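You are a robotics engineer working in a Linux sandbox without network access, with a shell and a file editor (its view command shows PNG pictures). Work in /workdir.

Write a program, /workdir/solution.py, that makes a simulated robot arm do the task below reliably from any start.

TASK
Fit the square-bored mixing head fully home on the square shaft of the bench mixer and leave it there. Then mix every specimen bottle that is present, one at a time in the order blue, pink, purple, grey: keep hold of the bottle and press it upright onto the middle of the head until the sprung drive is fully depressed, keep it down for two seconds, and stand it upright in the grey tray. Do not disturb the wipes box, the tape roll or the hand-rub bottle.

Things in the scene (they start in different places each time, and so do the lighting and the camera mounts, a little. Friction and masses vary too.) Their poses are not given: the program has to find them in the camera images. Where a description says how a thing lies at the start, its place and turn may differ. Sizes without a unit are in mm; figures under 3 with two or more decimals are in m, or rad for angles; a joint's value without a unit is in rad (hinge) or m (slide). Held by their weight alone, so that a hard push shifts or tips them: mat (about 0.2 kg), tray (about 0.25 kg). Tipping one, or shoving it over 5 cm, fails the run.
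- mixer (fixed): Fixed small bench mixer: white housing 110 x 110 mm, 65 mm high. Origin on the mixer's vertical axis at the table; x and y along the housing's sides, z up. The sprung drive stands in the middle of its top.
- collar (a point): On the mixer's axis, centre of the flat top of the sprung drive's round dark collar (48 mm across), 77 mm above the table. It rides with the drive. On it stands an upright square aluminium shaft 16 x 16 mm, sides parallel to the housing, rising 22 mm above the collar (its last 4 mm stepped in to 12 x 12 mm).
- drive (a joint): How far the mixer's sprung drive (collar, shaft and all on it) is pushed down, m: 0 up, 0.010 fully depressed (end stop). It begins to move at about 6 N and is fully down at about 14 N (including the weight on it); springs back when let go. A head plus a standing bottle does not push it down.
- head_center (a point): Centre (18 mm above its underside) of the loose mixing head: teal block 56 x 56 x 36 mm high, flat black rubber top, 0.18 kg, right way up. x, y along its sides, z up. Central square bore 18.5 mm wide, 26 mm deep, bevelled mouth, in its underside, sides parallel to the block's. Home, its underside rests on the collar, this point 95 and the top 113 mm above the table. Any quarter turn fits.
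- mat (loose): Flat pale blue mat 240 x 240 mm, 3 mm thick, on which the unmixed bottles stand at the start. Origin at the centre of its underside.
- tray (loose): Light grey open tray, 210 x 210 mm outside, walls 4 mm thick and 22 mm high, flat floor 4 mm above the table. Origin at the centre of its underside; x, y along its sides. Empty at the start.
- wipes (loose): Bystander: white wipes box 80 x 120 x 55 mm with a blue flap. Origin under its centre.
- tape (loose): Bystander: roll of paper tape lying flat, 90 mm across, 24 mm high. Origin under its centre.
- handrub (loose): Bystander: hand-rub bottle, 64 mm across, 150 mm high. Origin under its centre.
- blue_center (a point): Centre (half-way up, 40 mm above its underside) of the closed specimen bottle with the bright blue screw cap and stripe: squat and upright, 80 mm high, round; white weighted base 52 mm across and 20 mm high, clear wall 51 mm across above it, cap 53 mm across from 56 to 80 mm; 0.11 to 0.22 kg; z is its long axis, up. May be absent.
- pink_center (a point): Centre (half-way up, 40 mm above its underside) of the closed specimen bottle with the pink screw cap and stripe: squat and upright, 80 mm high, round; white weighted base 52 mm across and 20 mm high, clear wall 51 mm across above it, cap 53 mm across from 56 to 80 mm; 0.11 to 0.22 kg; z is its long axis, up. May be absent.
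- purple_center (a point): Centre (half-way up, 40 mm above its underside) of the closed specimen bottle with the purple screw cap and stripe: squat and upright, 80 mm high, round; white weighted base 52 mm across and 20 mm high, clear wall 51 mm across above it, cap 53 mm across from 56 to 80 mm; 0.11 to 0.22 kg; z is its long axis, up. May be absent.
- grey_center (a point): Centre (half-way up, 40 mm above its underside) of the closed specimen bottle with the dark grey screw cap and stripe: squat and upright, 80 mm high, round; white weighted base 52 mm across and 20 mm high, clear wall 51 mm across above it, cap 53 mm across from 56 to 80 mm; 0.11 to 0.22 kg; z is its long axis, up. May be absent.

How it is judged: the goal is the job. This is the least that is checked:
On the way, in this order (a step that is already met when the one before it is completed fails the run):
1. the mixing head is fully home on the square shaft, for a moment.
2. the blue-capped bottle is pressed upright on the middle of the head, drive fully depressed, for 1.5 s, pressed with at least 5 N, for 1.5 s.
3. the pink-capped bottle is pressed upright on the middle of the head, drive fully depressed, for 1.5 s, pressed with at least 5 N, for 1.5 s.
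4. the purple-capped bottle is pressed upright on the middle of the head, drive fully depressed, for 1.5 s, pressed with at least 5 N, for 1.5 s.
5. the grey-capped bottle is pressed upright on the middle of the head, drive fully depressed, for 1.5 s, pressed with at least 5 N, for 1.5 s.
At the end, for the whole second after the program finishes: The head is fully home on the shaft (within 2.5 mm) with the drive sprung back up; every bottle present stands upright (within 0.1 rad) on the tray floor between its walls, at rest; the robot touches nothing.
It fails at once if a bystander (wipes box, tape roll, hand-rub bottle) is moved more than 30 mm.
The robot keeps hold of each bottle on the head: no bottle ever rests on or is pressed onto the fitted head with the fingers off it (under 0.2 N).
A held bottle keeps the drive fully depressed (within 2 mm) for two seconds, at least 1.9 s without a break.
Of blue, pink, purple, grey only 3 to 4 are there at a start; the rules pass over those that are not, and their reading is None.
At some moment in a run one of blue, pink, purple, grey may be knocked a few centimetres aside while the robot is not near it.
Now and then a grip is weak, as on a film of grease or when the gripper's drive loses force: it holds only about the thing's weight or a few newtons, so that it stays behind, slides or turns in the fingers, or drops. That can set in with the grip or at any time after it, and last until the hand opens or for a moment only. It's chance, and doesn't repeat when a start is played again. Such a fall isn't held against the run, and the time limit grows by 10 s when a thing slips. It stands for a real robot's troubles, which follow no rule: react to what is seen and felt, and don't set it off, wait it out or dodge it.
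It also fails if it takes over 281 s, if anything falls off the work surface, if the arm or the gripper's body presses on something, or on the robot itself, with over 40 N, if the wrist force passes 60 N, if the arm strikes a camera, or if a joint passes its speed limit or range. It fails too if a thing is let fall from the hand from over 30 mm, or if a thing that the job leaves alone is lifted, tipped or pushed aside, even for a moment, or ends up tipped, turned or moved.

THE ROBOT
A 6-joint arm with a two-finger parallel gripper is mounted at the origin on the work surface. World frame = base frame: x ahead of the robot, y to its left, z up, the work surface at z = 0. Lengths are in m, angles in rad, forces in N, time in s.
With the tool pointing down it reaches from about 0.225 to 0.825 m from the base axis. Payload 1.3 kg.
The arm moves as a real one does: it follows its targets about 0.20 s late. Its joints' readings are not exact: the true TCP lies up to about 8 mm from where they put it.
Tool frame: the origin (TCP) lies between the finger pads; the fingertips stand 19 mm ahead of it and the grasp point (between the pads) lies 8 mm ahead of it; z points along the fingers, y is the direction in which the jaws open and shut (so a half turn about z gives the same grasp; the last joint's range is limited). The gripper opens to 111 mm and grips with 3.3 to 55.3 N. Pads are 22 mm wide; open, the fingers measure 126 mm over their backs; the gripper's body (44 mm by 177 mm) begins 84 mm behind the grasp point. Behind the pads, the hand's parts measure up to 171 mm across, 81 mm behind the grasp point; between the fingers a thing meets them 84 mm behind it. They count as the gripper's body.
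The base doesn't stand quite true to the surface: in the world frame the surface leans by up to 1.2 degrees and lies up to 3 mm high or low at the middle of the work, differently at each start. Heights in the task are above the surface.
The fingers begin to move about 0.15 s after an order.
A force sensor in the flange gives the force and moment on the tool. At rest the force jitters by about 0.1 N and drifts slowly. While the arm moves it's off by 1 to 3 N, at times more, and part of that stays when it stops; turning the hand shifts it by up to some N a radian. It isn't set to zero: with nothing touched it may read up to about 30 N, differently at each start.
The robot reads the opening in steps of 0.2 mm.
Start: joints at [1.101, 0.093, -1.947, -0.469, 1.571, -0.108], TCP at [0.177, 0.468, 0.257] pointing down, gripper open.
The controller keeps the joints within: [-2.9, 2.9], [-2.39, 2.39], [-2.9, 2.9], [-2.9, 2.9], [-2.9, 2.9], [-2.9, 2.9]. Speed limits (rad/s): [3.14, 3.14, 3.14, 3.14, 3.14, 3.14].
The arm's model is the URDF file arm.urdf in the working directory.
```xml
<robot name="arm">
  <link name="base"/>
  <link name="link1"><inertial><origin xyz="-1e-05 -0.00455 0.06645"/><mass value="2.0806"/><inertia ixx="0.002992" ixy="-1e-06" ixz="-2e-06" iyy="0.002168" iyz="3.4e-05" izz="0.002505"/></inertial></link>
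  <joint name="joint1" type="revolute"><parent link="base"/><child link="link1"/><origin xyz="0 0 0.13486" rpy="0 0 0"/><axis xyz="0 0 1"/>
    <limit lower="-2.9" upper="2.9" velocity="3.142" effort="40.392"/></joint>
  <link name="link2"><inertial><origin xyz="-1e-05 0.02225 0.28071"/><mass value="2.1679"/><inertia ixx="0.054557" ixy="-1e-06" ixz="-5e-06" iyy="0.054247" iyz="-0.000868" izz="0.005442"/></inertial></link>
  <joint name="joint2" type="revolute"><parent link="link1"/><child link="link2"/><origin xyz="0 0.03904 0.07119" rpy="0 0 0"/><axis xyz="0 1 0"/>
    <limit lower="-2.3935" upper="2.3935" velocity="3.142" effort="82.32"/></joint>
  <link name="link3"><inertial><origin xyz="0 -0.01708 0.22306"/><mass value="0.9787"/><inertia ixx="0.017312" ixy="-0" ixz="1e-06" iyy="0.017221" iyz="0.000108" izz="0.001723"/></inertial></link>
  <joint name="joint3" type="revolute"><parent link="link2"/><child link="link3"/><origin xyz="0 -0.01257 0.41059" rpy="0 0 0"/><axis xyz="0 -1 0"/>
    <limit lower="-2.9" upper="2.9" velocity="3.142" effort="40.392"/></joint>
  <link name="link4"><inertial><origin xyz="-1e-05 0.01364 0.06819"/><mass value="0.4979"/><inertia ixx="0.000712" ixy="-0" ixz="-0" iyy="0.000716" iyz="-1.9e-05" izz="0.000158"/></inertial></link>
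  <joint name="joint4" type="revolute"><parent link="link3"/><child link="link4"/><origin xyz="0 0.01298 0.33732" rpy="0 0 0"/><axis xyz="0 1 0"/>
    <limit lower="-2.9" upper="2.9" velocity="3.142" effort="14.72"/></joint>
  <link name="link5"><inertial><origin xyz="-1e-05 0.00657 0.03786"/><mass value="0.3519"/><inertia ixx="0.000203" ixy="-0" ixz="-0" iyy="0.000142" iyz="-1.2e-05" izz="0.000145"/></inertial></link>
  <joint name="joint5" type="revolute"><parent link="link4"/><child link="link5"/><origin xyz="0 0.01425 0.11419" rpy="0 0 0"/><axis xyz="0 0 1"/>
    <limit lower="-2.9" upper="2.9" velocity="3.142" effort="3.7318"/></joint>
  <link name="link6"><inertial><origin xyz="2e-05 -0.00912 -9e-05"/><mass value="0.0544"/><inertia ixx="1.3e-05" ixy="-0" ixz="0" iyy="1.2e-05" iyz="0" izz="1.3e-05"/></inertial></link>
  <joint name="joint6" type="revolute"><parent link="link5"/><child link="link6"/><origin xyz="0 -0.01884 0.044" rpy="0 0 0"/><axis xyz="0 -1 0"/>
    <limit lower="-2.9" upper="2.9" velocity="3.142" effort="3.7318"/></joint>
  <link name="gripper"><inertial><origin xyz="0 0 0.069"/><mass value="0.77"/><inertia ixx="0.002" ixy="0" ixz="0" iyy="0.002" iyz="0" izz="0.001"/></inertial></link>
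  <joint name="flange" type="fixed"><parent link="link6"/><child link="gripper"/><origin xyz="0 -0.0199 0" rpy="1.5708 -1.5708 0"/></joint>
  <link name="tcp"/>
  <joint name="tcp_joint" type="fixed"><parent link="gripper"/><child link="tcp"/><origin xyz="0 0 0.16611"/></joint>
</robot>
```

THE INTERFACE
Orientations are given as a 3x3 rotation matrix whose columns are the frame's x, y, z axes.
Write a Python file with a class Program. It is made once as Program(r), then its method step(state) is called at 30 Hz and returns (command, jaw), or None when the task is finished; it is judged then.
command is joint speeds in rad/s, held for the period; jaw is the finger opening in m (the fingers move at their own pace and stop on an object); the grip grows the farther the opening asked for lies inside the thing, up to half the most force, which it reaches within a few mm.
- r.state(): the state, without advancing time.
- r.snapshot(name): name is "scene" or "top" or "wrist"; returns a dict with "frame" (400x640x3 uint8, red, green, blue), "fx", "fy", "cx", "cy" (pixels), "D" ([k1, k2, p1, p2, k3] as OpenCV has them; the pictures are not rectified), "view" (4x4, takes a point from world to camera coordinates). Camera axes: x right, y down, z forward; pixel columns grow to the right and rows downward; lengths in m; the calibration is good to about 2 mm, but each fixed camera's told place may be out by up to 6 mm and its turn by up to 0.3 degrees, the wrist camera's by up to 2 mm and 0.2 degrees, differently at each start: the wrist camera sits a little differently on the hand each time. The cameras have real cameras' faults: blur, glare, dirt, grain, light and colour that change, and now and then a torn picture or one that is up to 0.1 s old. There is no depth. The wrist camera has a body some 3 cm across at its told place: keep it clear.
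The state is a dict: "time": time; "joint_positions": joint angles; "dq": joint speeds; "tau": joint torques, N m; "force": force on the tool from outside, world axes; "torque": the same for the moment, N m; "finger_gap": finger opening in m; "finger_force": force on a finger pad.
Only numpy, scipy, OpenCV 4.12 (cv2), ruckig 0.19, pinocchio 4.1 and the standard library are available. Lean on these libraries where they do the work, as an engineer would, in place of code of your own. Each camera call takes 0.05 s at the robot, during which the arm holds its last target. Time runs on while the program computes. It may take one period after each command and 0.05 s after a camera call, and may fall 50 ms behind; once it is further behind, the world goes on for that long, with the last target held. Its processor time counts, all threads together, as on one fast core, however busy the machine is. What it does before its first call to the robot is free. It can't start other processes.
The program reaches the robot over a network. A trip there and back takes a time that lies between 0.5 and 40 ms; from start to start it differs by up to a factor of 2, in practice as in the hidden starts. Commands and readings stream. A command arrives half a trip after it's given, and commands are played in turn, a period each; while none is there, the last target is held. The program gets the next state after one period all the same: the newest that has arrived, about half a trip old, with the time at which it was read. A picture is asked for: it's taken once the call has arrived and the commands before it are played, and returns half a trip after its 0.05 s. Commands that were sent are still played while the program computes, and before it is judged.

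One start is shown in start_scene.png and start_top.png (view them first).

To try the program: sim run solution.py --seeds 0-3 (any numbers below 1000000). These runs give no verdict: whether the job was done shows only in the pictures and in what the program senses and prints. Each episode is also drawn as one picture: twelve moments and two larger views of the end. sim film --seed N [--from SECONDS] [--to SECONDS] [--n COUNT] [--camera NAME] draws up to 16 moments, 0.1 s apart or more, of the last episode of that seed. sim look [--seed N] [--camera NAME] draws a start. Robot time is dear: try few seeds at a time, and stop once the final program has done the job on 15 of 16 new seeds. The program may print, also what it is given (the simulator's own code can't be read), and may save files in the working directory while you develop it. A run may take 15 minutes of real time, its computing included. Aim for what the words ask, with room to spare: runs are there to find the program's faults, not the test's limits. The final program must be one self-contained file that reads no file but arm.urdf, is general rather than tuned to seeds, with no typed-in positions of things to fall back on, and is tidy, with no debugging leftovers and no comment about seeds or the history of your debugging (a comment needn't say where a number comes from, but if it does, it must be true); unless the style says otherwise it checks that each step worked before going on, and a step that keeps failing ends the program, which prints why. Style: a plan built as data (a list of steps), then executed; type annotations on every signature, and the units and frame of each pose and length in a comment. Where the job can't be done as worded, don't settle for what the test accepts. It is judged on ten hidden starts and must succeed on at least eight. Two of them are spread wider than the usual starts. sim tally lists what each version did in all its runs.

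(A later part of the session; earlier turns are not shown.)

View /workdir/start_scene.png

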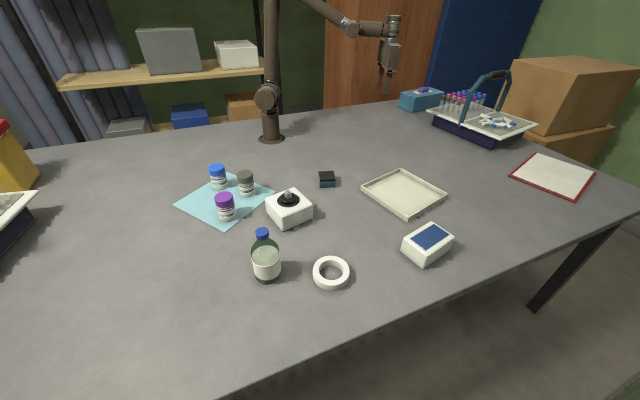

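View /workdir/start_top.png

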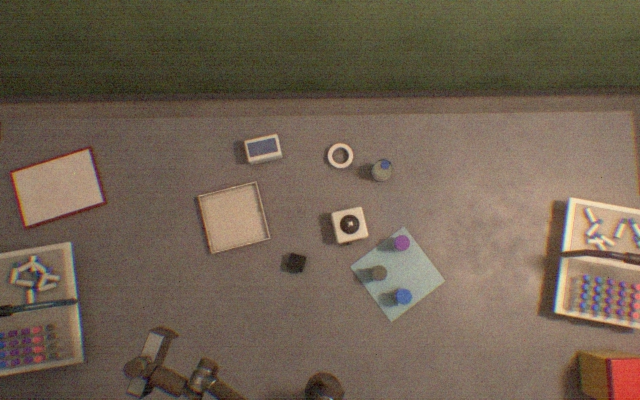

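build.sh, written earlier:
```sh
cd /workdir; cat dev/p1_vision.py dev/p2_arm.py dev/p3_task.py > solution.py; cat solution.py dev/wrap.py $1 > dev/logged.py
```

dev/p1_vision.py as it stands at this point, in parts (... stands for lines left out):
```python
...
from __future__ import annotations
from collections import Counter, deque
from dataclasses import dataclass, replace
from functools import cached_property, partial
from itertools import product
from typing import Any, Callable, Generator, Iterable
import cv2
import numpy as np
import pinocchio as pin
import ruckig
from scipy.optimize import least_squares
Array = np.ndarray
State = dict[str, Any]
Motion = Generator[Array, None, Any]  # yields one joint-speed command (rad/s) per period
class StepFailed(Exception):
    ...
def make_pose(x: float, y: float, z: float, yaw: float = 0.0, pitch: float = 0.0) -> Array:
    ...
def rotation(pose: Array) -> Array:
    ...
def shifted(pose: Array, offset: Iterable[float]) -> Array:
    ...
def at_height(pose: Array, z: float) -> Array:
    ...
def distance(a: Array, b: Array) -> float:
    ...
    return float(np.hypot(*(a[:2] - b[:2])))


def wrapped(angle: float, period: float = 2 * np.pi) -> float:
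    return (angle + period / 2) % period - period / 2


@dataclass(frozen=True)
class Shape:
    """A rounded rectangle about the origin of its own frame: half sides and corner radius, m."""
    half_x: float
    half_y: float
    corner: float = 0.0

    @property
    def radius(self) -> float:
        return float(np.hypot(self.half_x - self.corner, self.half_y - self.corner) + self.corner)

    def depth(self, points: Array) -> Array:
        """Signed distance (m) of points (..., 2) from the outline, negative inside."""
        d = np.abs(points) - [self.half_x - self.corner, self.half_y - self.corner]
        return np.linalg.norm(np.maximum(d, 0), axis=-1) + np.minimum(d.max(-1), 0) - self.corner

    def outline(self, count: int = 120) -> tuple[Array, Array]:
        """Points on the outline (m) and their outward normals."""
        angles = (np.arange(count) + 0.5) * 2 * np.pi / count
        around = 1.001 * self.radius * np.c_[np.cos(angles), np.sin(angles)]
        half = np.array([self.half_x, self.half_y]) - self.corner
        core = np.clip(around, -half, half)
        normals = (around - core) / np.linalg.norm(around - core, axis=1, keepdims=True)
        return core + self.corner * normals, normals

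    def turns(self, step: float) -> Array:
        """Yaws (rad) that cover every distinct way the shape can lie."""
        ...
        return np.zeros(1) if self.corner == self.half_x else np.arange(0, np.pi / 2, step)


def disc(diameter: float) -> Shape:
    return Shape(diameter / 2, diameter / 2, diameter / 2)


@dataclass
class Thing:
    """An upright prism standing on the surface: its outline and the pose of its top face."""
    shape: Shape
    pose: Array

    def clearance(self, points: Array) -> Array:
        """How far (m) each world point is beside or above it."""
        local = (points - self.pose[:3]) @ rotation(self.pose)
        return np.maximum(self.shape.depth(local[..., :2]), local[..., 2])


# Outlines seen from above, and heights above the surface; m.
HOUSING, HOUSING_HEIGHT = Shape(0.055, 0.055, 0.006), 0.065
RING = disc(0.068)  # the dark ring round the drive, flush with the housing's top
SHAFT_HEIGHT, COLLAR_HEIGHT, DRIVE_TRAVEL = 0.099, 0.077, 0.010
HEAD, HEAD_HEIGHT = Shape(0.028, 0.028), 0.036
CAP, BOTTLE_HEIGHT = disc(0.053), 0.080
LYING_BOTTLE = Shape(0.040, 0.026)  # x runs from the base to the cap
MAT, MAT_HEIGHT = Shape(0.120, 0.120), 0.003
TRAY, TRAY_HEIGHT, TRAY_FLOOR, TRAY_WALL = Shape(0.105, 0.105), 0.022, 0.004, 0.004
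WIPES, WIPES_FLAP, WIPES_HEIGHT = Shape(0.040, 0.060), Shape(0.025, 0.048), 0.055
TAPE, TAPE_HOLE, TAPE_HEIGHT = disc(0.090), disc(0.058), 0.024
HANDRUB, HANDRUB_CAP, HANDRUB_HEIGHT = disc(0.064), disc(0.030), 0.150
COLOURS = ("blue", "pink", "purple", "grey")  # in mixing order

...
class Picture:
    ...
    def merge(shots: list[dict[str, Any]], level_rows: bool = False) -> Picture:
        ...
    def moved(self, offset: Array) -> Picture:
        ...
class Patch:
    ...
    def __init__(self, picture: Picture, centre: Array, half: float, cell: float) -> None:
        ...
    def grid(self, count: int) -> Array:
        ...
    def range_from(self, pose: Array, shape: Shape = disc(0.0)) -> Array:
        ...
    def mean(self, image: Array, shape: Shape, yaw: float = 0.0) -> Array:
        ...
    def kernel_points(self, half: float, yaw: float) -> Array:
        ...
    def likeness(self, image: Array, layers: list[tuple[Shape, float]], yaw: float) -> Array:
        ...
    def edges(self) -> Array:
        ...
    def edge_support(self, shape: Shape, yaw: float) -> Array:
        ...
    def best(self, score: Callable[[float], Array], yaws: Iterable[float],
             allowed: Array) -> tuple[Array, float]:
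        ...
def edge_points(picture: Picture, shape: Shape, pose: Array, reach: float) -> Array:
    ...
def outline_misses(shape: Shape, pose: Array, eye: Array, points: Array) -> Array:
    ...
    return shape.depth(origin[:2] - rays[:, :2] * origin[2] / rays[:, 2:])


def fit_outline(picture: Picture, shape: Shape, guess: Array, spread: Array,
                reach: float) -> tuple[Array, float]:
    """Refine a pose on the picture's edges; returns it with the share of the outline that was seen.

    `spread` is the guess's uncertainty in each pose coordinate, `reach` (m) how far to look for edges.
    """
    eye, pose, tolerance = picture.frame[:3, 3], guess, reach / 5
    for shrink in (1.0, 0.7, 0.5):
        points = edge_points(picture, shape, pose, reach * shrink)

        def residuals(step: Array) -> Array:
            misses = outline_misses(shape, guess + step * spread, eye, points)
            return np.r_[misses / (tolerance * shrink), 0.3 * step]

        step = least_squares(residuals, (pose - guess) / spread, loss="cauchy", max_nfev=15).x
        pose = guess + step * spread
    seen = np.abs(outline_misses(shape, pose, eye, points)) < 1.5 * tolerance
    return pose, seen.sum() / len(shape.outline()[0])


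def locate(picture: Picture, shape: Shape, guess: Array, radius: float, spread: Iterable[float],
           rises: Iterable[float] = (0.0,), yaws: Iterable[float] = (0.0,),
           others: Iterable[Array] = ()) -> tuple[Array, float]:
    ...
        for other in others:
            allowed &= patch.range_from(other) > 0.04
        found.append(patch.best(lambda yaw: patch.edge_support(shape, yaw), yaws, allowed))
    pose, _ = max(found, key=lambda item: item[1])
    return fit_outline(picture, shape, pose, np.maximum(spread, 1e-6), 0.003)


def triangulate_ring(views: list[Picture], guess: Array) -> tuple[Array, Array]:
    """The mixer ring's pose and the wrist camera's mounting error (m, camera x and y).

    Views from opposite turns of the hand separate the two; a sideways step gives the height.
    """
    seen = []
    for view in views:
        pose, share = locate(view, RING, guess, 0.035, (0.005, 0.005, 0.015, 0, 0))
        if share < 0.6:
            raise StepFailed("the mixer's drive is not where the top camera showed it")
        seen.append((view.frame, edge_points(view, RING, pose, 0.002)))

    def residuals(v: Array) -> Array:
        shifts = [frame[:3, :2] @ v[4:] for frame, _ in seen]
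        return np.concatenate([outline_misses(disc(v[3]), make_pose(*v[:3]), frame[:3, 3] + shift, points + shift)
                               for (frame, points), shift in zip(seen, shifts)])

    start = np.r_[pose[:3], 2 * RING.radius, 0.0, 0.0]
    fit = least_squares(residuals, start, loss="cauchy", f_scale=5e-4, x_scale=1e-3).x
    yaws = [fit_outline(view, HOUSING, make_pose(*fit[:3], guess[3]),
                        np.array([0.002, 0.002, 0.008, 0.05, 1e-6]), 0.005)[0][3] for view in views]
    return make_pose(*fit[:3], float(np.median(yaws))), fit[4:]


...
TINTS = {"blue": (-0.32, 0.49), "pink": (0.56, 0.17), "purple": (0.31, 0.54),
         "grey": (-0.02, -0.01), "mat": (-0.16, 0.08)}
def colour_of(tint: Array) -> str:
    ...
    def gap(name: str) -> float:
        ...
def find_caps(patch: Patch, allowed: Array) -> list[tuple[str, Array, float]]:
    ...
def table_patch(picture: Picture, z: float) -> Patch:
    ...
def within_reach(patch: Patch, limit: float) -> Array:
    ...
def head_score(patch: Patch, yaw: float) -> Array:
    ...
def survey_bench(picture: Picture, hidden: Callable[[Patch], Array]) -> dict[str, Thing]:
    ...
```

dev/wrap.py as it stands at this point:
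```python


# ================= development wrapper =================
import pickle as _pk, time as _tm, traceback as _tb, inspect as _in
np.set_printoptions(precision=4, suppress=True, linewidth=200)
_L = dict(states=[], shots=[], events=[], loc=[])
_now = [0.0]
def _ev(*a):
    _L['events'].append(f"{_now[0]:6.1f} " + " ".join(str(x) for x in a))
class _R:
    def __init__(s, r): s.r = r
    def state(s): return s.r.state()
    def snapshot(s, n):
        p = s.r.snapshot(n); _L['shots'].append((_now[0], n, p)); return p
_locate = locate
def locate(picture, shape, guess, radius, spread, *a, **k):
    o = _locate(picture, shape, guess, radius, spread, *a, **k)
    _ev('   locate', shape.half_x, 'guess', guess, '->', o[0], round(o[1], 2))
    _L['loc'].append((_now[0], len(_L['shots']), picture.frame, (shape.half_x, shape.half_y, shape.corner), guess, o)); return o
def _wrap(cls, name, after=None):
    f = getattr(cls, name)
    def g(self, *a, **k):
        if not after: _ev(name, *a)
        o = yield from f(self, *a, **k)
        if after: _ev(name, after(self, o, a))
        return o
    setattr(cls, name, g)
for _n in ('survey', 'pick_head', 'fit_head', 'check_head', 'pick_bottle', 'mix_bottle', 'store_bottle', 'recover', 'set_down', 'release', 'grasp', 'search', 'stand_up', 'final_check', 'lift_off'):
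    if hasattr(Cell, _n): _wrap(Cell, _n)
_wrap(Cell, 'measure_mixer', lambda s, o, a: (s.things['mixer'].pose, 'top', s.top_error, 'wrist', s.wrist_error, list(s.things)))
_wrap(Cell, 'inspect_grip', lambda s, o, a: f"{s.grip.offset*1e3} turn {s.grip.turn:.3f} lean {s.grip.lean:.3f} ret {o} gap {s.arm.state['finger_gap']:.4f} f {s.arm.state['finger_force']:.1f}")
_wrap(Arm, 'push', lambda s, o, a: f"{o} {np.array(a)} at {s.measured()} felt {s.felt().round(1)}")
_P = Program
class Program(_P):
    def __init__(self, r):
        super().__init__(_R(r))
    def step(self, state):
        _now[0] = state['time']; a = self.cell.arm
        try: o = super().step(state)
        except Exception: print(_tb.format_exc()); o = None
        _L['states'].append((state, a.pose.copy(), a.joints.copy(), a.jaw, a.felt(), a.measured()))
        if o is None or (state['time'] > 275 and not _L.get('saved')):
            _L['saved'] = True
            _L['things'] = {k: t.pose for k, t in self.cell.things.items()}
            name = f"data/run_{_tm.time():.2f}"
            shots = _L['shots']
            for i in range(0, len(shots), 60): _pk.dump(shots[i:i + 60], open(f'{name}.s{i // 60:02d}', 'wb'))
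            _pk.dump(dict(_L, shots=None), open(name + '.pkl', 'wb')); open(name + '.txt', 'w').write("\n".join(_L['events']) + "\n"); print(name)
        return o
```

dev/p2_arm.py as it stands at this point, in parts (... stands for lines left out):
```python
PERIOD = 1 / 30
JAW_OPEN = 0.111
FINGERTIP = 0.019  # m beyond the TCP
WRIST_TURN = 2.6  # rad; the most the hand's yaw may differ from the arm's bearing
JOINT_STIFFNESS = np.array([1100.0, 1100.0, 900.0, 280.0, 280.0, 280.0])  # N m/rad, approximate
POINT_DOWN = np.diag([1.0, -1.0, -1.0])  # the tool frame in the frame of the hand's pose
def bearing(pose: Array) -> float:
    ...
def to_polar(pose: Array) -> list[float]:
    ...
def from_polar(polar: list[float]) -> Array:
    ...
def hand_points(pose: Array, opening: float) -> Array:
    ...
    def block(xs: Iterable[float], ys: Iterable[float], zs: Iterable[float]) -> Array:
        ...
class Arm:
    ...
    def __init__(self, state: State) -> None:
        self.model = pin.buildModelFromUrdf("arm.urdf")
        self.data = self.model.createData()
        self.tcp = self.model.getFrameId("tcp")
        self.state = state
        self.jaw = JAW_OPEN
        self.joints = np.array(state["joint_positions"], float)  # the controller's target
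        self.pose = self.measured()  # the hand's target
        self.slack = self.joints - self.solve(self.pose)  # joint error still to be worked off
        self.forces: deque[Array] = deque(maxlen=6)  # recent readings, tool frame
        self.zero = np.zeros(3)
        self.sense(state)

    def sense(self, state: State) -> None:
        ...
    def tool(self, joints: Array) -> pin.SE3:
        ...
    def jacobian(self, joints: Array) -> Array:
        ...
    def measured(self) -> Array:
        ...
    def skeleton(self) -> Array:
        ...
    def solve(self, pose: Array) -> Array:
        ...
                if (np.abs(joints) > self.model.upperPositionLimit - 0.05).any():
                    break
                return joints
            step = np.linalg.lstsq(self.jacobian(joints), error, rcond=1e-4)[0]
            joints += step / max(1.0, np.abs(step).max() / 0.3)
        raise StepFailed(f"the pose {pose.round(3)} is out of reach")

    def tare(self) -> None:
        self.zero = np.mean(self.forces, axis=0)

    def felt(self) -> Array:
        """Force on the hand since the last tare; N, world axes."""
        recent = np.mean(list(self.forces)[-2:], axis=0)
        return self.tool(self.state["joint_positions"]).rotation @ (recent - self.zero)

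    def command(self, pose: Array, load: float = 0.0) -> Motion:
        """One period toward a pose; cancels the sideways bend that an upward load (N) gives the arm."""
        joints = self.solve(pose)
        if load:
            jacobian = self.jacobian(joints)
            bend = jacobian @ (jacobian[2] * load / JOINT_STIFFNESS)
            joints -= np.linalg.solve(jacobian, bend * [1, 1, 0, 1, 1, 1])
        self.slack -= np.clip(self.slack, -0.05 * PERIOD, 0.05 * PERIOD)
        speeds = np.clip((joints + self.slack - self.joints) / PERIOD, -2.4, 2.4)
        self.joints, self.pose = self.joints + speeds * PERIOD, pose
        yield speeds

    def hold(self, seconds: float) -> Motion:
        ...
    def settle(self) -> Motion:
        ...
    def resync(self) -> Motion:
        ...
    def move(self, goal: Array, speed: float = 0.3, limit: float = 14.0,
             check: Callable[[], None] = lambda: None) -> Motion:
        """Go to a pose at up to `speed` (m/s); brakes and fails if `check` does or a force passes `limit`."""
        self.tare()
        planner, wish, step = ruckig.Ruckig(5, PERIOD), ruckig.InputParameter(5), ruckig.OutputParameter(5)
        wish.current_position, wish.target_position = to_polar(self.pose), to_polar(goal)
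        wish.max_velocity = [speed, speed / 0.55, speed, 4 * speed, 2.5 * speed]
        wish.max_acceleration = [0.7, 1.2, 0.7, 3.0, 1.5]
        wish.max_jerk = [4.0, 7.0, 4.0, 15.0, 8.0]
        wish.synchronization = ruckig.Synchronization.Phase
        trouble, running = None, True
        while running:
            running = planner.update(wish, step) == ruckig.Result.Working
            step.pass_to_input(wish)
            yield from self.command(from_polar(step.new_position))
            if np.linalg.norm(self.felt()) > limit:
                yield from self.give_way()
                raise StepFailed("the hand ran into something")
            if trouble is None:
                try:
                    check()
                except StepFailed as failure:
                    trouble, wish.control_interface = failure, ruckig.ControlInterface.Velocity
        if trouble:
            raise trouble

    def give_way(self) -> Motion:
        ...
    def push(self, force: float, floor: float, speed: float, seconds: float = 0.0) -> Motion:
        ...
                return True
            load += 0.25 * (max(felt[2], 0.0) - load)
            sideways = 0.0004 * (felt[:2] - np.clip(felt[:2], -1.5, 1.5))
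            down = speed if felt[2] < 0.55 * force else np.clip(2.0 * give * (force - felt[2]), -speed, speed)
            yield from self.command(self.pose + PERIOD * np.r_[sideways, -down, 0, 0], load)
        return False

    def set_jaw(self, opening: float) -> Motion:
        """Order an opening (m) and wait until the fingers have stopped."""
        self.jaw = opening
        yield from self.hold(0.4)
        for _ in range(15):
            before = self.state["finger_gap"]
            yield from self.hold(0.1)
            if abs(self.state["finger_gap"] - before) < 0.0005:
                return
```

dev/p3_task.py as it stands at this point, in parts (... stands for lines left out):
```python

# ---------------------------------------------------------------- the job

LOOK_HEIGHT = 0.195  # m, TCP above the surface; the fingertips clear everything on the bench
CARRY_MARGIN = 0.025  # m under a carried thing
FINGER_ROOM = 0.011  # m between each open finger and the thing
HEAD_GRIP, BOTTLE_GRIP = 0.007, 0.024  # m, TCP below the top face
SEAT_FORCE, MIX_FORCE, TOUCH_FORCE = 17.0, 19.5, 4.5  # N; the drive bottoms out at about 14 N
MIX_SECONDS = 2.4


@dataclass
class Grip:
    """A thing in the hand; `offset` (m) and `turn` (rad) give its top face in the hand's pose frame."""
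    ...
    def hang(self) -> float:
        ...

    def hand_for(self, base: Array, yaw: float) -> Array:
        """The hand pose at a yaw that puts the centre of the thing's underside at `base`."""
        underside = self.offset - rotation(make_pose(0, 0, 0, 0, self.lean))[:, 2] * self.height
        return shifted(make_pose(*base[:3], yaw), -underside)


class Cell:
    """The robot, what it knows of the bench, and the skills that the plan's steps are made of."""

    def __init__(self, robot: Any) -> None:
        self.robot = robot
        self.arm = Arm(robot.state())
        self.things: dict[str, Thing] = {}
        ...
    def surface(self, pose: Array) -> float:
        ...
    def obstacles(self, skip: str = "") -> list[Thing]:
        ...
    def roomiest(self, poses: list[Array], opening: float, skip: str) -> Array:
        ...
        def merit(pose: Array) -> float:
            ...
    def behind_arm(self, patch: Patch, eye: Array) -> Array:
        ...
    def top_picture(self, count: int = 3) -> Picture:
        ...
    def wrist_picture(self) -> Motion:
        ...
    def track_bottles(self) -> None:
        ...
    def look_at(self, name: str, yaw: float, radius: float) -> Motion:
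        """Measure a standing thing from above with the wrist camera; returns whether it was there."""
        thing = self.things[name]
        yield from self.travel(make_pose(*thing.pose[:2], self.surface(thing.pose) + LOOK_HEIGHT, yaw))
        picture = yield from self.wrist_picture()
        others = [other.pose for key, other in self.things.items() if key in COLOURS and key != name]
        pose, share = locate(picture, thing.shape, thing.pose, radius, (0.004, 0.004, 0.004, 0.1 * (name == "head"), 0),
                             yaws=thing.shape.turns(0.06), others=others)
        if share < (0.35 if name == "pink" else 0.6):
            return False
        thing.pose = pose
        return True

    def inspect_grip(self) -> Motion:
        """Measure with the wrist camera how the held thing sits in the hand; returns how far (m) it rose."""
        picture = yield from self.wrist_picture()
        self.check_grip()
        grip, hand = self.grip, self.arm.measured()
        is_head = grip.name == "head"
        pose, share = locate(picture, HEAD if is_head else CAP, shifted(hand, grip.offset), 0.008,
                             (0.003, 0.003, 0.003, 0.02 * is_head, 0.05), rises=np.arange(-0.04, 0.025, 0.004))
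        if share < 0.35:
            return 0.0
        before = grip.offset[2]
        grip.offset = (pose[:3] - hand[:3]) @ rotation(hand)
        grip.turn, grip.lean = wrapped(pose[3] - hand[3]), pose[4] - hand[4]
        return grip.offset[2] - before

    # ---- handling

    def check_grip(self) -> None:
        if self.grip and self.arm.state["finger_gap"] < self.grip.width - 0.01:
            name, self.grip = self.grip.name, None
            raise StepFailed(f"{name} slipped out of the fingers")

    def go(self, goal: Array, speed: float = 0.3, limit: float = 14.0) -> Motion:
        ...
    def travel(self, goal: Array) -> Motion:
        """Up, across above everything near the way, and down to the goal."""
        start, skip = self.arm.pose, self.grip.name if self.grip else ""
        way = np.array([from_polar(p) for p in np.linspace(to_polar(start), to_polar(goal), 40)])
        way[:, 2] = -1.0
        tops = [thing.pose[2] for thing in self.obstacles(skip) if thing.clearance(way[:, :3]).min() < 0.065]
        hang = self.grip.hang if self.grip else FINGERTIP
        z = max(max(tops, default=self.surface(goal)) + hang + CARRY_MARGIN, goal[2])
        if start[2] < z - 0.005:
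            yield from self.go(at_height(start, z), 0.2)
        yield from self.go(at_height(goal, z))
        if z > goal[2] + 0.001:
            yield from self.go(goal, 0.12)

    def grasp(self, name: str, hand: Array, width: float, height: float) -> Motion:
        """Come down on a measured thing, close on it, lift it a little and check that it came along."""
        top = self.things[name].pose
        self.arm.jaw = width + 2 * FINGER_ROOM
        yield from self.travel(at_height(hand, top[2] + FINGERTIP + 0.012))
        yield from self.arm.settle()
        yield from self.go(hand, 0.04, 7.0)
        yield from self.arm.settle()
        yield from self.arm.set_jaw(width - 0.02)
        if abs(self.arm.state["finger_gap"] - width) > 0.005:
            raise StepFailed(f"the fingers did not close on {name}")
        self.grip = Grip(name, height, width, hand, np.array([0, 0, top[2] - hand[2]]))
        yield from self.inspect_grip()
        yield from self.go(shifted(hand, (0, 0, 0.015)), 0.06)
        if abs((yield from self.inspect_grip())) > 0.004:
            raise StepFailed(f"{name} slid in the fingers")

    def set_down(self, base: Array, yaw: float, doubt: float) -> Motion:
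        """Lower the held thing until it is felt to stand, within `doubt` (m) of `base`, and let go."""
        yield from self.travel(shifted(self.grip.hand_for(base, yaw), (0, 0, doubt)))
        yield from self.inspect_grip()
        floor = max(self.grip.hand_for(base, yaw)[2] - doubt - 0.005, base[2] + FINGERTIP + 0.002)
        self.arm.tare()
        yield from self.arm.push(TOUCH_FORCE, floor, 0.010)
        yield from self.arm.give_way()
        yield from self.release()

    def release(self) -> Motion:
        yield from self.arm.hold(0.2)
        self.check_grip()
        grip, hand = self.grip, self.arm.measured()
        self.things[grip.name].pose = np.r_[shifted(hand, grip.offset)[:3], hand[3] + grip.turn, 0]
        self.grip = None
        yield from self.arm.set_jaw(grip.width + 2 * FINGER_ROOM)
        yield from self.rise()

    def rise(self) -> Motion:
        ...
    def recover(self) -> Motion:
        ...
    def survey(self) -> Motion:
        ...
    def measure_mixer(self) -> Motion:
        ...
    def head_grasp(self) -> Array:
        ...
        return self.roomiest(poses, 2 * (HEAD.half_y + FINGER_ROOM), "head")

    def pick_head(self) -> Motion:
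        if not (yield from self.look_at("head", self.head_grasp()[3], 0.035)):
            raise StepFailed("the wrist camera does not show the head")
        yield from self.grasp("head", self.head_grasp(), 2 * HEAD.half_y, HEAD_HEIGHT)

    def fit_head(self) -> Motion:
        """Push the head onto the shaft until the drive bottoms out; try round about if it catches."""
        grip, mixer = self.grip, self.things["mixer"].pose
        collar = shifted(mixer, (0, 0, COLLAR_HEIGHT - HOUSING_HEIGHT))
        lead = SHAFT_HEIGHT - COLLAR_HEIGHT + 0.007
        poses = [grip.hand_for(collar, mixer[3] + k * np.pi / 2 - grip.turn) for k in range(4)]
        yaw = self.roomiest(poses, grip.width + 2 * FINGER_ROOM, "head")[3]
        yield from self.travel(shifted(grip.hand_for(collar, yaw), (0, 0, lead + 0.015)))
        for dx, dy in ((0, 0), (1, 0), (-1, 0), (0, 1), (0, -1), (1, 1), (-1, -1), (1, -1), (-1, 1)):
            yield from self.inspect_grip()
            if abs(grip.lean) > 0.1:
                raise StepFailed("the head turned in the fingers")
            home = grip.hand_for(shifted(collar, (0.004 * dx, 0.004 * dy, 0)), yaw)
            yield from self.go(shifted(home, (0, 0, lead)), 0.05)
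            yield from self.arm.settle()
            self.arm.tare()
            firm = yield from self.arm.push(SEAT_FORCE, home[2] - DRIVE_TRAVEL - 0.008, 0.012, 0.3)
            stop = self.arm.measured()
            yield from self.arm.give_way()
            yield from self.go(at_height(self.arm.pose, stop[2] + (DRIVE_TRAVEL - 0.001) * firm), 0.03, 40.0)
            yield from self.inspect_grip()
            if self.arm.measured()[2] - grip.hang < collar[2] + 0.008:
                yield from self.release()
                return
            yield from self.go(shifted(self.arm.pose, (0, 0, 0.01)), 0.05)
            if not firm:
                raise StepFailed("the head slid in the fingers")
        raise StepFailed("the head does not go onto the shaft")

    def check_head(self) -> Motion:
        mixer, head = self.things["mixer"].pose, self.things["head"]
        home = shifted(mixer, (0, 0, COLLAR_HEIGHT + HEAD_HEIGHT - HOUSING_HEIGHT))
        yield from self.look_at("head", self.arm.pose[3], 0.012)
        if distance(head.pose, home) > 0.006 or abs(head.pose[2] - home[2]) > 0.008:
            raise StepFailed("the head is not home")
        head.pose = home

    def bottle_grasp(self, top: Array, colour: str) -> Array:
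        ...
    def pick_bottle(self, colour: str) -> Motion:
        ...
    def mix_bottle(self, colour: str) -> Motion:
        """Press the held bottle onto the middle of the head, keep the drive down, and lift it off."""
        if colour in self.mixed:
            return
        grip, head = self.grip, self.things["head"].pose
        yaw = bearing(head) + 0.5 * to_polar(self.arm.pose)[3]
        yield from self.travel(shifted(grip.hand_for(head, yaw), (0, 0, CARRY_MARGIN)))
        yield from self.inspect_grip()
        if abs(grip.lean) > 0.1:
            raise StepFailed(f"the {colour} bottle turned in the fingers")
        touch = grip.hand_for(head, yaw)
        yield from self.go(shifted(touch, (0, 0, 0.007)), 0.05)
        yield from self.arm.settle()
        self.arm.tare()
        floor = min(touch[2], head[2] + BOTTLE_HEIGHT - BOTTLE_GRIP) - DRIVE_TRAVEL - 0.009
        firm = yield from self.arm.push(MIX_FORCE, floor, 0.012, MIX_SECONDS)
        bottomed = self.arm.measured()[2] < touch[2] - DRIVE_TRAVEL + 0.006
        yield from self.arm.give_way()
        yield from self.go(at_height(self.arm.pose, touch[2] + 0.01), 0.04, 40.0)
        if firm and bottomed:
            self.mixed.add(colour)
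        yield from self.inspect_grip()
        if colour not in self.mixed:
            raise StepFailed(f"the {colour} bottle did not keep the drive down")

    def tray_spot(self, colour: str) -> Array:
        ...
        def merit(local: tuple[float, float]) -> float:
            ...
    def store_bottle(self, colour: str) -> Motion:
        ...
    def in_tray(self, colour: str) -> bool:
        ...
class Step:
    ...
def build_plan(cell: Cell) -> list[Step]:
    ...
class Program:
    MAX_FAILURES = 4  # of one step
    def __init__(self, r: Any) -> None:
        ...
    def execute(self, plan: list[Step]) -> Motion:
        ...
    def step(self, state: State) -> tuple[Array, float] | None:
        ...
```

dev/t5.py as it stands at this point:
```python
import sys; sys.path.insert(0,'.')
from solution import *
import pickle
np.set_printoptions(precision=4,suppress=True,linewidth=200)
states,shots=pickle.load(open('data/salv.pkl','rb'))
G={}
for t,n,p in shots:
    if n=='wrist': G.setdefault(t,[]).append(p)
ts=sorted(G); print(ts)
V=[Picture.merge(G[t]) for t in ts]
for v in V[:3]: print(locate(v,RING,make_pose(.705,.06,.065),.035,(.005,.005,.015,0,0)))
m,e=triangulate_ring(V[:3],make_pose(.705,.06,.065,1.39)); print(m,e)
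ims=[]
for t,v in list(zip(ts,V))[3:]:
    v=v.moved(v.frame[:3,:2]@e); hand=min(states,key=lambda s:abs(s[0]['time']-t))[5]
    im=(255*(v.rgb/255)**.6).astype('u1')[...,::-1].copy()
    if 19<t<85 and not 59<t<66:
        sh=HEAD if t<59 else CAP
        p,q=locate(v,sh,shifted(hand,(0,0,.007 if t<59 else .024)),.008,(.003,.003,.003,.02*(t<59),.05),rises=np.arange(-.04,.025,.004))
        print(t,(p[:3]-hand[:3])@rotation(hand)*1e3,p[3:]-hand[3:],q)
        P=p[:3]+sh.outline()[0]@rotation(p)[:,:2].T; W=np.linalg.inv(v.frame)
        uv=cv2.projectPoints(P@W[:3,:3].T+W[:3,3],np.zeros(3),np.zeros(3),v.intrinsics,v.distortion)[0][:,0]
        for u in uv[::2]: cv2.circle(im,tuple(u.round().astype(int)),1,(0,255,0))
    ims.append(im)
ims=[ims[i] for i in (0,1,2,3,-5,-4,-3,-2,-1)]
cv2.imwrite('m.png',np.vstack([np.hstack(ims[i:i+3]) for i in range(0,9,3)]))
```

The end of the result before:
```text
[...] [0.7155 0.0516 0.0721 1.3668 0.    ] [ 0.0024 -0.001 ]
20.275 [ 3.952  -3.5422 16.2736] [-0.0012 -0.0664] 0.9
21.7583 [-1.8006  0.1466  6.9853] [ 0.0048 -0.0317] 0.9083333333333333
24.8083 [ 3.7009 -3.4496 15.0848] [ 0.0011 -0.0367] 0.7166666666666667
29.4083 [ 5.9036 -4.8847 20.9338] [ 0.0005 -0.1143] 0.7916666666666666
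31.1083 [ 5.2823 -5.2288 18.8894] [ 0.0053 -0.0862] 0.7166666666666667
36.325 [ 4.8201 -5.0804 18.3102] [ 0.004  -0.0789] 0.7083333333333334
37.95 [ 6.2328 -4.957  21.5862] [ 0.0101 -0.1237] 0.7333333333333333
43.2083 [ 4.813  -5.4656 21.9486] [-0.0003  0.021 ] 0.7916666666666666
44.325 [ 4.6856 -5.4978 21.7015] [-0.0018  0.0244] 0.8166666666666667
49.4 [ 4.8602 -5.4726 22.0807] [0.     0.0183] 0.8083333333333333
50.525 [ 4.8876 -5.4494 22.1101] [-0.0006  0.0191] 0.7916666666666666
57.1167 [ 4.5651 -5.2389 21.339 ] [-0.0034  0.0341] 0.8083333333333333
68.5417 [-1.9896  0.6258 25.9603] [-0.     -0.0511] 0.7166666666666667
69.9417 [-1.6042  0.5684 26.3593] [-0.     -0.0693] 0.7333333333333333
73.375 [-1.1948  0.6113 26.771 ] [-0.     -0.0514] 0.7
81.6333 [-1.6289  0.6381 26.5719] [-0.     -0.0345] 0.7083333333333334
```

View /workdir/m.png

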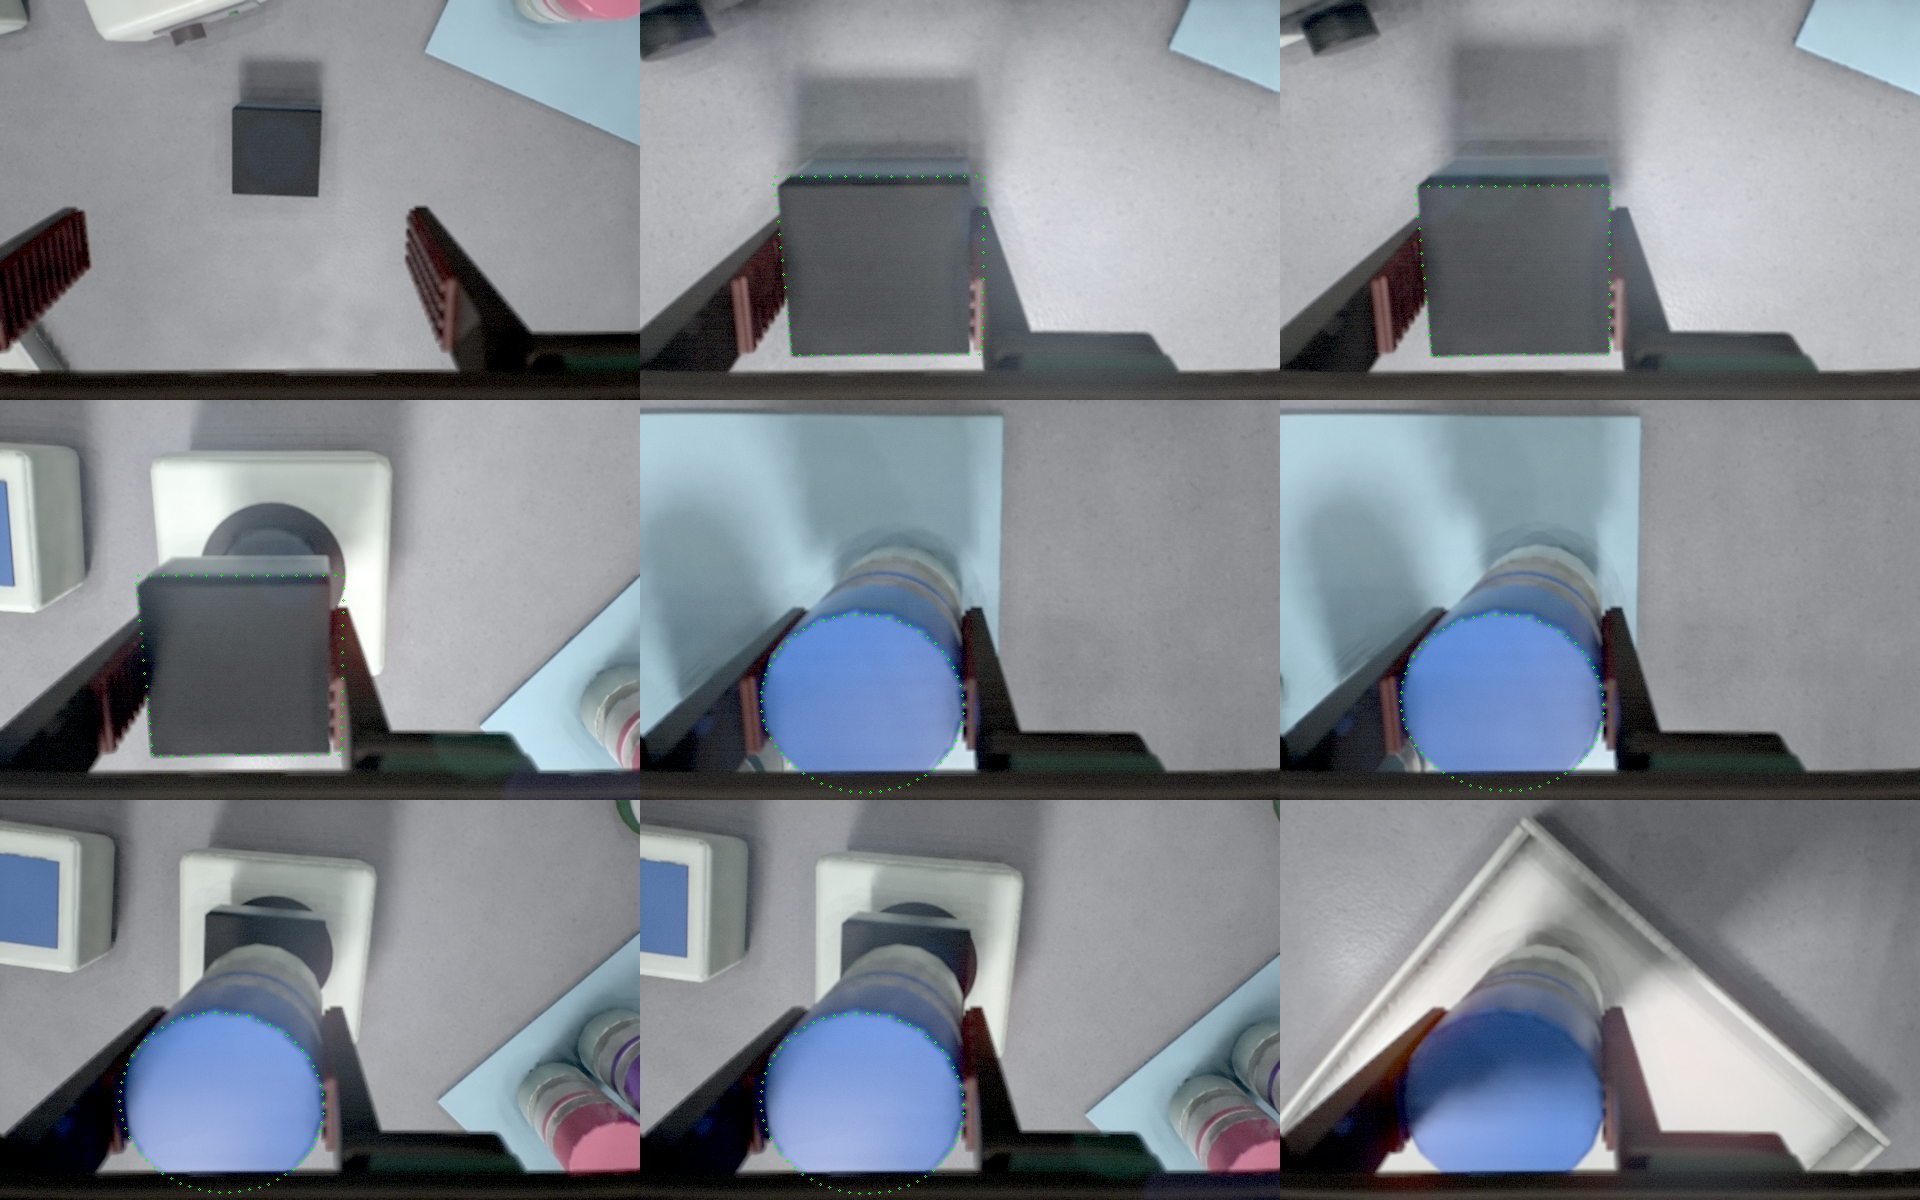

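```bash
cd /workdir; rm data/run_1799222705.08.pkl; python3 - <<'E'
def sub(f,a,b):
    s=open(f).read(); assert s.count(a)==1,(f,a,s.count(a)); open(f,'w').write(s.replace(a,b))
def between(f,a,b,new):
    s=open(f).read(); i=s.index(a); j=s.index(b,i); open(f,'w').write(s[:i]+new+s[j:])
V,A,T='dev/p1_vision.py','dev/p2_arm.py','dev/p3_task.py'
sub(V,'CAP, BOTTLE_HEIGHT = disc(0.053), 0.080','CAP, BOTTLE_HEIGHT = disc(0.052), 0.080  # the cap between its ribs')
between(V,'def locate(','def triangulate_ring','''def locate(picture: Picture, shape: Shape, guess: Array, radius: float, doubt: float,
           others: Iterable[Array] = ()) -> tuple[Array, float]:
    """Find a level face in a close-up; returns its pose and the share of its outline that was seen.

    It is sought within `radius` (m) of the guess, whose height is good to `doubt` (m), and away
    from the poses of `others`.
    """
    patch = Patch(picture, guess, shape.radius + radius + 0.006, 0.0012)
    allowed = patch.range_from(guess) < radius
    for other in others:
        allowed &= patch.range_from(other) > 0.04
    yaws = shape.turns(0.06)
    pose, _ = patch.best(lambda yaw: patch.edge_support(shape, yaw), yaws, allowed)
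    return fit_outline(picture, shape, pose, np.array([0.004, 0.004, doubt, 0.1 if len(yaws) > 1 else 1e-6]), 0.003)


def locate_held(picture: Picture, shape: Shape, expected: Array) -> tuple[Array, float]:
    """Find the top face of a thing between the jaws, which fix its y and its yaw."""
    found = []
    for rise in np.arange(-0.042, 0.028, 0.003):
        patch = Patch(picture, shifted(expected, (0, 0, rise)), shape.radius + 0.012, 0.001)
        allowed = (np.abs(patch.local) < [0.0045, 0.0005]).all(axis=2)
        pose, support = patch.best(lambda yaw: patch.edge_support(shape, yaw), (0.0,), allowed)
        found.append((support + 0.06 * (abs(rise) < 0.004), pose))
    _, pose = max(found, key=lambda item: item[0])
    return fit_outline(picture, shape, pose, np.array([0.002, 1e-6, 0.002, 1e-6]), 0.002)


''')
sub(V,"locate(view, RING, guess, 0.035, (0.005, 0.005, 0.015, 0, 0))","locate(view, RING, guess, 0.035, 0.015)")
sub(V,"np.array([0.002, 0.002, 0.008, 0.05, 1e-6])","np.array([0.002, 0.002, 0.008, 0.05])")
between(V,'''    `spread` is the guess's''','    seen = np.abs','''    `spread` is the guess's uncertainty along its own x, y, z (m) and in yaw (rad); `reach` (m) is
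    how far from the outline edges are sought.
    """
    def stepped(step: Array) -> Array:
        return shifted(guess, (step * spread)[:3]) + [0, 0, 0, step[3] * spread[3], 0]

    def residuals(step: Array, points: Array, scale: float) -> Array:
        return np.r_[outline_misses(shape, stepped(step), eye, points) / scale, 0.5 * step]

    eye, step, tolerance = picture.frame[:3, 3], np.zeros(4), reach / 5
    for shrink in (1.0, 0.7, 0.5):
        points = edge_points(picture, shape, stepped(step), reach * shrink)
        step = least_squares(residuals, step, loss="cauchy", max_nfev=15, args=(points, tolerance * shrink)).x
    pose = stepped(step)
''')
# arm
between(A,'    def tare(self)','    def command','''    def tare(self) -> None:
        self.zero = np.mean(self.forces, axis=0)

    def felt(self) -> Array:
        """Force on the hand since the last tare; N, world axes."""
        recent = np.mean(list(self.forces)[-2:], axis=0)
        return self.tool(self.state["joint_positions"]).rotation @ (recent - self.zero)

''')
sub(A,'''        self.tare()
        planner''','''        start = np.mean(self.forces, axis=0)
        planner''')
sub(A,"if np.linalg.norm(self.felt()) > limit:","if np.linalg.norm(np.mean(list(self.forces)[-2:], axis=0) - start) > limit:")
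between(A,'    def push(','    def set_jaw','''    def comply(self, force: float, speed: float, drift: Array | float = 0.0) -> Motion:
        """One period of pressing down with a force (N) at up to `speed` (m/s), yielding sideways.

        `drift` (m/s, world x and y) is added to the sideways motion. The caller tares beforehand.
        """
        felt = self.felt()
        give = float(np.sum(self.jacobian(self.joints)[2] ** 2 / JOINT_STIFFNESS))  # m/N
        self.load += 0.25 * (max(felt[2], 0.0) - self.load)
        sideways = drift + 0.0004 * (felt[:2] - np.clip(felt[:2], -1.5, 1.5))
        down = speed if felt[2] < 0.55 * force else np.clip(2.0 * give * (force - felt[2]), -speed, speed)
        yield from self.command(self.pose + PERIOD * np.r_[sideways, -down, 0, 0], self.load)

    def push(self, force: float, floor: float, speed: float, seconds: float = 0.0) -> Motion:
        """Go down until a force (N) has been kept for `seconds`; False if the TCP reaches `floor` (m) first."""
        since, deadline = None, self.state["time"] + seconds + 15.0
        while self.measured()[2] > floor and self.state["time"] < deadline:
            now = self.state["time"]
            since = (since or now) if self.felt()[2] > 0.85 * force else None
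            if since and now - since >= seconds:
                return True
            yield from self.comply(force, speed)
        return False

    def spiral(self, force: float, floor: float, radius: float) -> Motion:
        """Slide in a widening spiral under a force (N); returns whether the support gave way."""
        rate, growth = 4.0, 0.0009  # rad/s, m/s
        for time in np.arange(0.0, radius / growth, PERIOD):
            if self.measured()[2] < floor or self.felt()[2] < 0.4 * force:
                return True
            velocity = growth * (1 + 1j * rate * time) * np.exp(1j * rate * time)
            yield from self.comply(force, 0.012, np.array([velocity.real, velocity.imag]))
        return False

    def ease(self) -> Motion:
        """Rise and yield sideways until the hand is nearly free of load."""
        for _ in range(round(2.5 / PERIOD)):
            felt = self.felt()
            if felt[2] < 3.0 and np.linalg.norm(felt[:2]) < 3.5:
                return
            yield from self.comply(1.0, 0.02)

''')
sub(A,"        self.zero = np.zeros(3)\n","        self.zero = np.zeros(3)\n        self.load = 0.0  # N, the upward force, smoothed\n")
sub(A,"        joints = self.solve(pose)\n        if load:","        joints, self.load = self.solve(pose), load\n        if load:")
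# task
between(T,'@dataclass\nclass Grip','class Cell','''@dataclass
class Grip:
    """A thing in the hand; `offset` (m) is the centre of its top face in the hand's pose frame."""
    name: str
    height: float
    width: float
    origin: Array  # the hand's pose when it was picked up
    offset: Array
    sighted: Array | None = None  # the offset as the wrist camera last made it out

    @property
    def hang(self) -> float:
        """From the TCP down to the thing's underside, m."""
        return self.height - self.offset[2]

    def hand_for(self, base: Array, yaw: float) -> Array:
        """The hand pose at a yaw that puts the centre of the thing's underside at `base`."""
        return shifted(make_pose(*base[:3], yaw), (-self.offset[0], 0, self.hang))


''')
sub(T,'''locate(picture, thing.shape, thing.pose, radius, (0.004, 0.004, 0.004, 0.1 * (name == "head"), 0),
                             yaws=thing.shape.turns(0.06), others=others)''','locate(picture, thing.shape, thing.pose, radius, 0.005, others)')
between(T,'    def inspect_grip','    # ---- handling','''    def inspect_grip(self) -> Motion:
        """Look at the held thing; returns how far (m) it has slid up in the fingers since the last look."""
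        picture = yield from self.wrist_picture()
        self.check_grip()
        grip, hand = self.grip, self.arm.measured()
        before = grip.offset if grip.sighted is None else grip.sighted
        pose, share = locate_held(picture, self.things[grip.name].shape, shifted(hand, before))
        if share < 0.3:
            return 0.0
        offset = (pose[:3] - hand[:3]) @ rotation(hand) * [1, 0, 1]
        slid = grip.sighted is not None and abs(offset[2] - before[2]) > 0.004
        if slid:
            grip.offset = grip.offset + offset - before
        if slid or grip.sighted is None:
            grip.sighted = offset
        return float(offset[2] - before[2]) if slid else 0.0

''')
sub(T,'''        way = np.array(''','''        if distance(start, goal) < 0.008 and abs(wrapped(start[3] - goal[3])) < 0.1:
            yield from self.go(goal, 0.1)
            return
        way = np.array(''')
sub(T,'''        self.grip = Grip(name, height, width, hand, np.array([0, 0, top[2] - hand[2]]))
''','''        offset = (top[:3] - self.arm.measured()[:3]) @ rotation(hand) * [1, 0, 1]
        self.grip = Grip(name, height, width, hand, offset)
''')
sub(T,"if abs((yield from self.inspect_grip())) > 0.004:","if (yield from self.inspect_grip()):")
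sub(T,'''        yield from self.arm.give_way()
        yield from self.release()''','''        yield from self.arm.give_way()
        yield from self.release()''')
sub(T,"hand[3] + grip.turn, 0]","hand[3], 0]")
between(T,'    def fit_head','    def check_head','''    def fit_head(self) -> Motion:
        """Lower the head over the shaft, feel for the bore if it catches, and push it home."""
        grip, mixer = self.grip, self.things["mixer"].pose
        collar = shifted(mixer, (0, 0, COLLAR_HEIGHT - HOUSING_HEIGHT))
        poses = [grip.hand_for(collar, mixer[3] + k * np.pi / 2) for k in range(4)]
        home = self.roomiest(poses, grip.width + 2 * FINGER_ROOM, "head")
        yield from self.travel(shifted(home, (0, 0, SHAFT_HEIGHT - COLLAR_HEIGHT + 0.012)))
        if (yield from self.inspect_grip()):
            raise StepFailed("the head slid in the fingers")
        self.arm.tare()
        entered = home[2] + 0.005
        for _ in range(3):
            if not (yield from self.arm.push(SEARCH_FORCE, entered, 0.012, 0.2)):
                break
            found = yield from self.arm.spiral(SEARCH_FORCE, entered, 0.007)
            yield from self.arm.give_way()
            if not found:
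                break
        if self.arm.measured()[2] < entered + 0.004:
            yield from self.arm.push(SEAT_FORCE, home[2] - DRIVE_TRAVEL - 0.008, 0.012, 0.3)
        yield from self.arm.ease()
        yield from self.inspect_grip()
        if self.arm.measured()[2] - grip.hang > collar[2] + 0.008:
            raise StepFailed("the head did not go onto the shaft")
        yield from self.release()

''')
sub(T,"SEAT_FORCE, MIX_FORCE, TOUCH_FORCE = 17.0, 19.5, 4.5","TOUCH_FORCE, SEARCH_FORCE, SEAT_FORCE, MIX_FORCE = 4.5, 8.0, 16.0, 19.5")
sub(T,'''        if abs(grip.lean) > 0.1:
            raise StepFailed(f"the {colour} bottle turned in the fingers")
''','')
sub(T,'''        yield from self.go(shifted(touch, (0, 0, 0.007)), 0.05)
        yield from self.arm.settle()
        self.arm.tare()
''','''        self.arm.tare()
        yield from self.go(shifted(touch, (0, 0, 0.009)), 0.05)
''')
sub(T,'''        yield from self.arm.give_way()
        yield from self.go(at_height(self.arm.pose, touch[2] + 0.01), 0.04, 40.0)
''','''        yield from self.arm.ease()
        yield from self.go(shifted(self.arm.pose, (0, 0, 0.014)), 0.04)
''')
W='dev/wrap.py'
between(W,'_locate = locate','def _wrap','''def _spy(f):
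    def g(picture, shape, guess, *a, **k):
        o = f(picture, shape, guess, *a, **k)
        _ev('   ', f.__name__, shape.half_x, 'guess', guess[:4], '->', o[0][:4], round(o[1], 2))
        _L['loc'].append((_now[0], len(_L['shots']), picture.frame, (shape.half_x, shape.half_y, shape.corner), guess, o)); return o
    return g
locate = _spy(locate); locate_held = _spy(locate_held)
''')
sub(W,"turn {s.grip.turn:.3f} lean {s.grip.lean:.3f}","seen {s.grip.sighted if s.grip.sighted is None else s.grip.sighted*1e3}")
sub(W,"_P = Program","_wrap(Arm, 'spiral', lambda s, o, a: f\"{o} at {s.measured()} felt {s.felt().round(1)}\")\n_wrap(Arm, 'ease', lambda s, o, a: f\"at {s.measured()} felt {s.felt().round(1)}\")\n_P = Program")
sub('dev/t5.py',"for v in V[:3]: print(locate(v,RING,make_pose(.705,.06,.065),.035,(.005,.005,.015,0,0)))\n","")
sub('dev/t5.py',"19<t<85","19<t<95")
sub('dev/t5.py',"locate(v,sh,shifted(hand,(0,0,.007 if t<59 else .024)),.008,(.003,.003,.003,.02*(t<59),.05),rises=np.arange(-.04,.025,.004))","locate_held(v,sh,shifted(hand,(0,0,.007 if t<59 else .029)))")
E
sh dev/build.sh; time python3 dev/t5.py
```

```text
[7.3917, 11.2333, 12.7, 15.5667, 20.275, 21.7583, 24.8083, 29.4083, 31.1083, 36.325, 37.95, 43.2083, 44.325, 49.4, 50.525, 57.1167, 60.4, 63.675, 68.5417, 69.9417, 73.375, 81.6333, 86.3583]
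[0.7155 0.0516 0.0721 1.3668 0.    ] [ 0.0024 -0.001 ]
20.275 [-2.2685  0.0002  5.383 ] [0.     0.0017] 0.85
21.7583 [-2.3959  0.0003  5.3537] [ 0.     -0.0005] 0.8
24.8083 [ 2.6186  0.     12.5418] [ 0.     -0.0019] 0.7666666666666667
29.4083 [-2.3271  0.0001  5.8084] [ 0.     -0.0014] 0.8166666666666667
31.1083 [ 2.8828  0.     13.0745] [ 0.     -0.0034] 0.7416666666666667
36.325 [-2.1781  0.      6.022 ] [ 0.    -0.003] 0.8
37.95 [-2.1745  0.      6.0603] [ 0.     -0.0011] 0.7583333333333333
43.2083 [ 2.3506  0.     12.6569] [-0.     -0.0031] 0.7583333333333333
44.325 [ 2.7088  0.0001 13.5706] [-0.     -0.0082] 0.6916666666666667
49.4 [ 2.4951  0.0001 13.0328] [-0.      0.0001] 0.7666666666666667
50.525 [ 2.4788  0.0001 12.8679] [-0.     -0.0025] 0.7583333333333333
57.1167 [-2.5144  0.0001  5.9807] [-0.      0.0026] 0.825
68.5417 [-1.1347  0.0001 28.2457] [0.     0.0002] 0.65
69.9417 [-0.8048  0.0001 28.1358] [ 0.     -0.0009] 0.675
73.375 [-0.7561  0.0001 27.7942] [ 0.     -0.0002] 0.5666666666666667
81.6333 [-1.1424  0.     27.546 ] [-0.     -0.0014] 0.7
86.3583 [-0.7215  0.0001 27.2404] [ 0.     -0.0002] 0.5833333333333334

real	0m4.429s
user	0m4.666s
sys	0m0.666s
```

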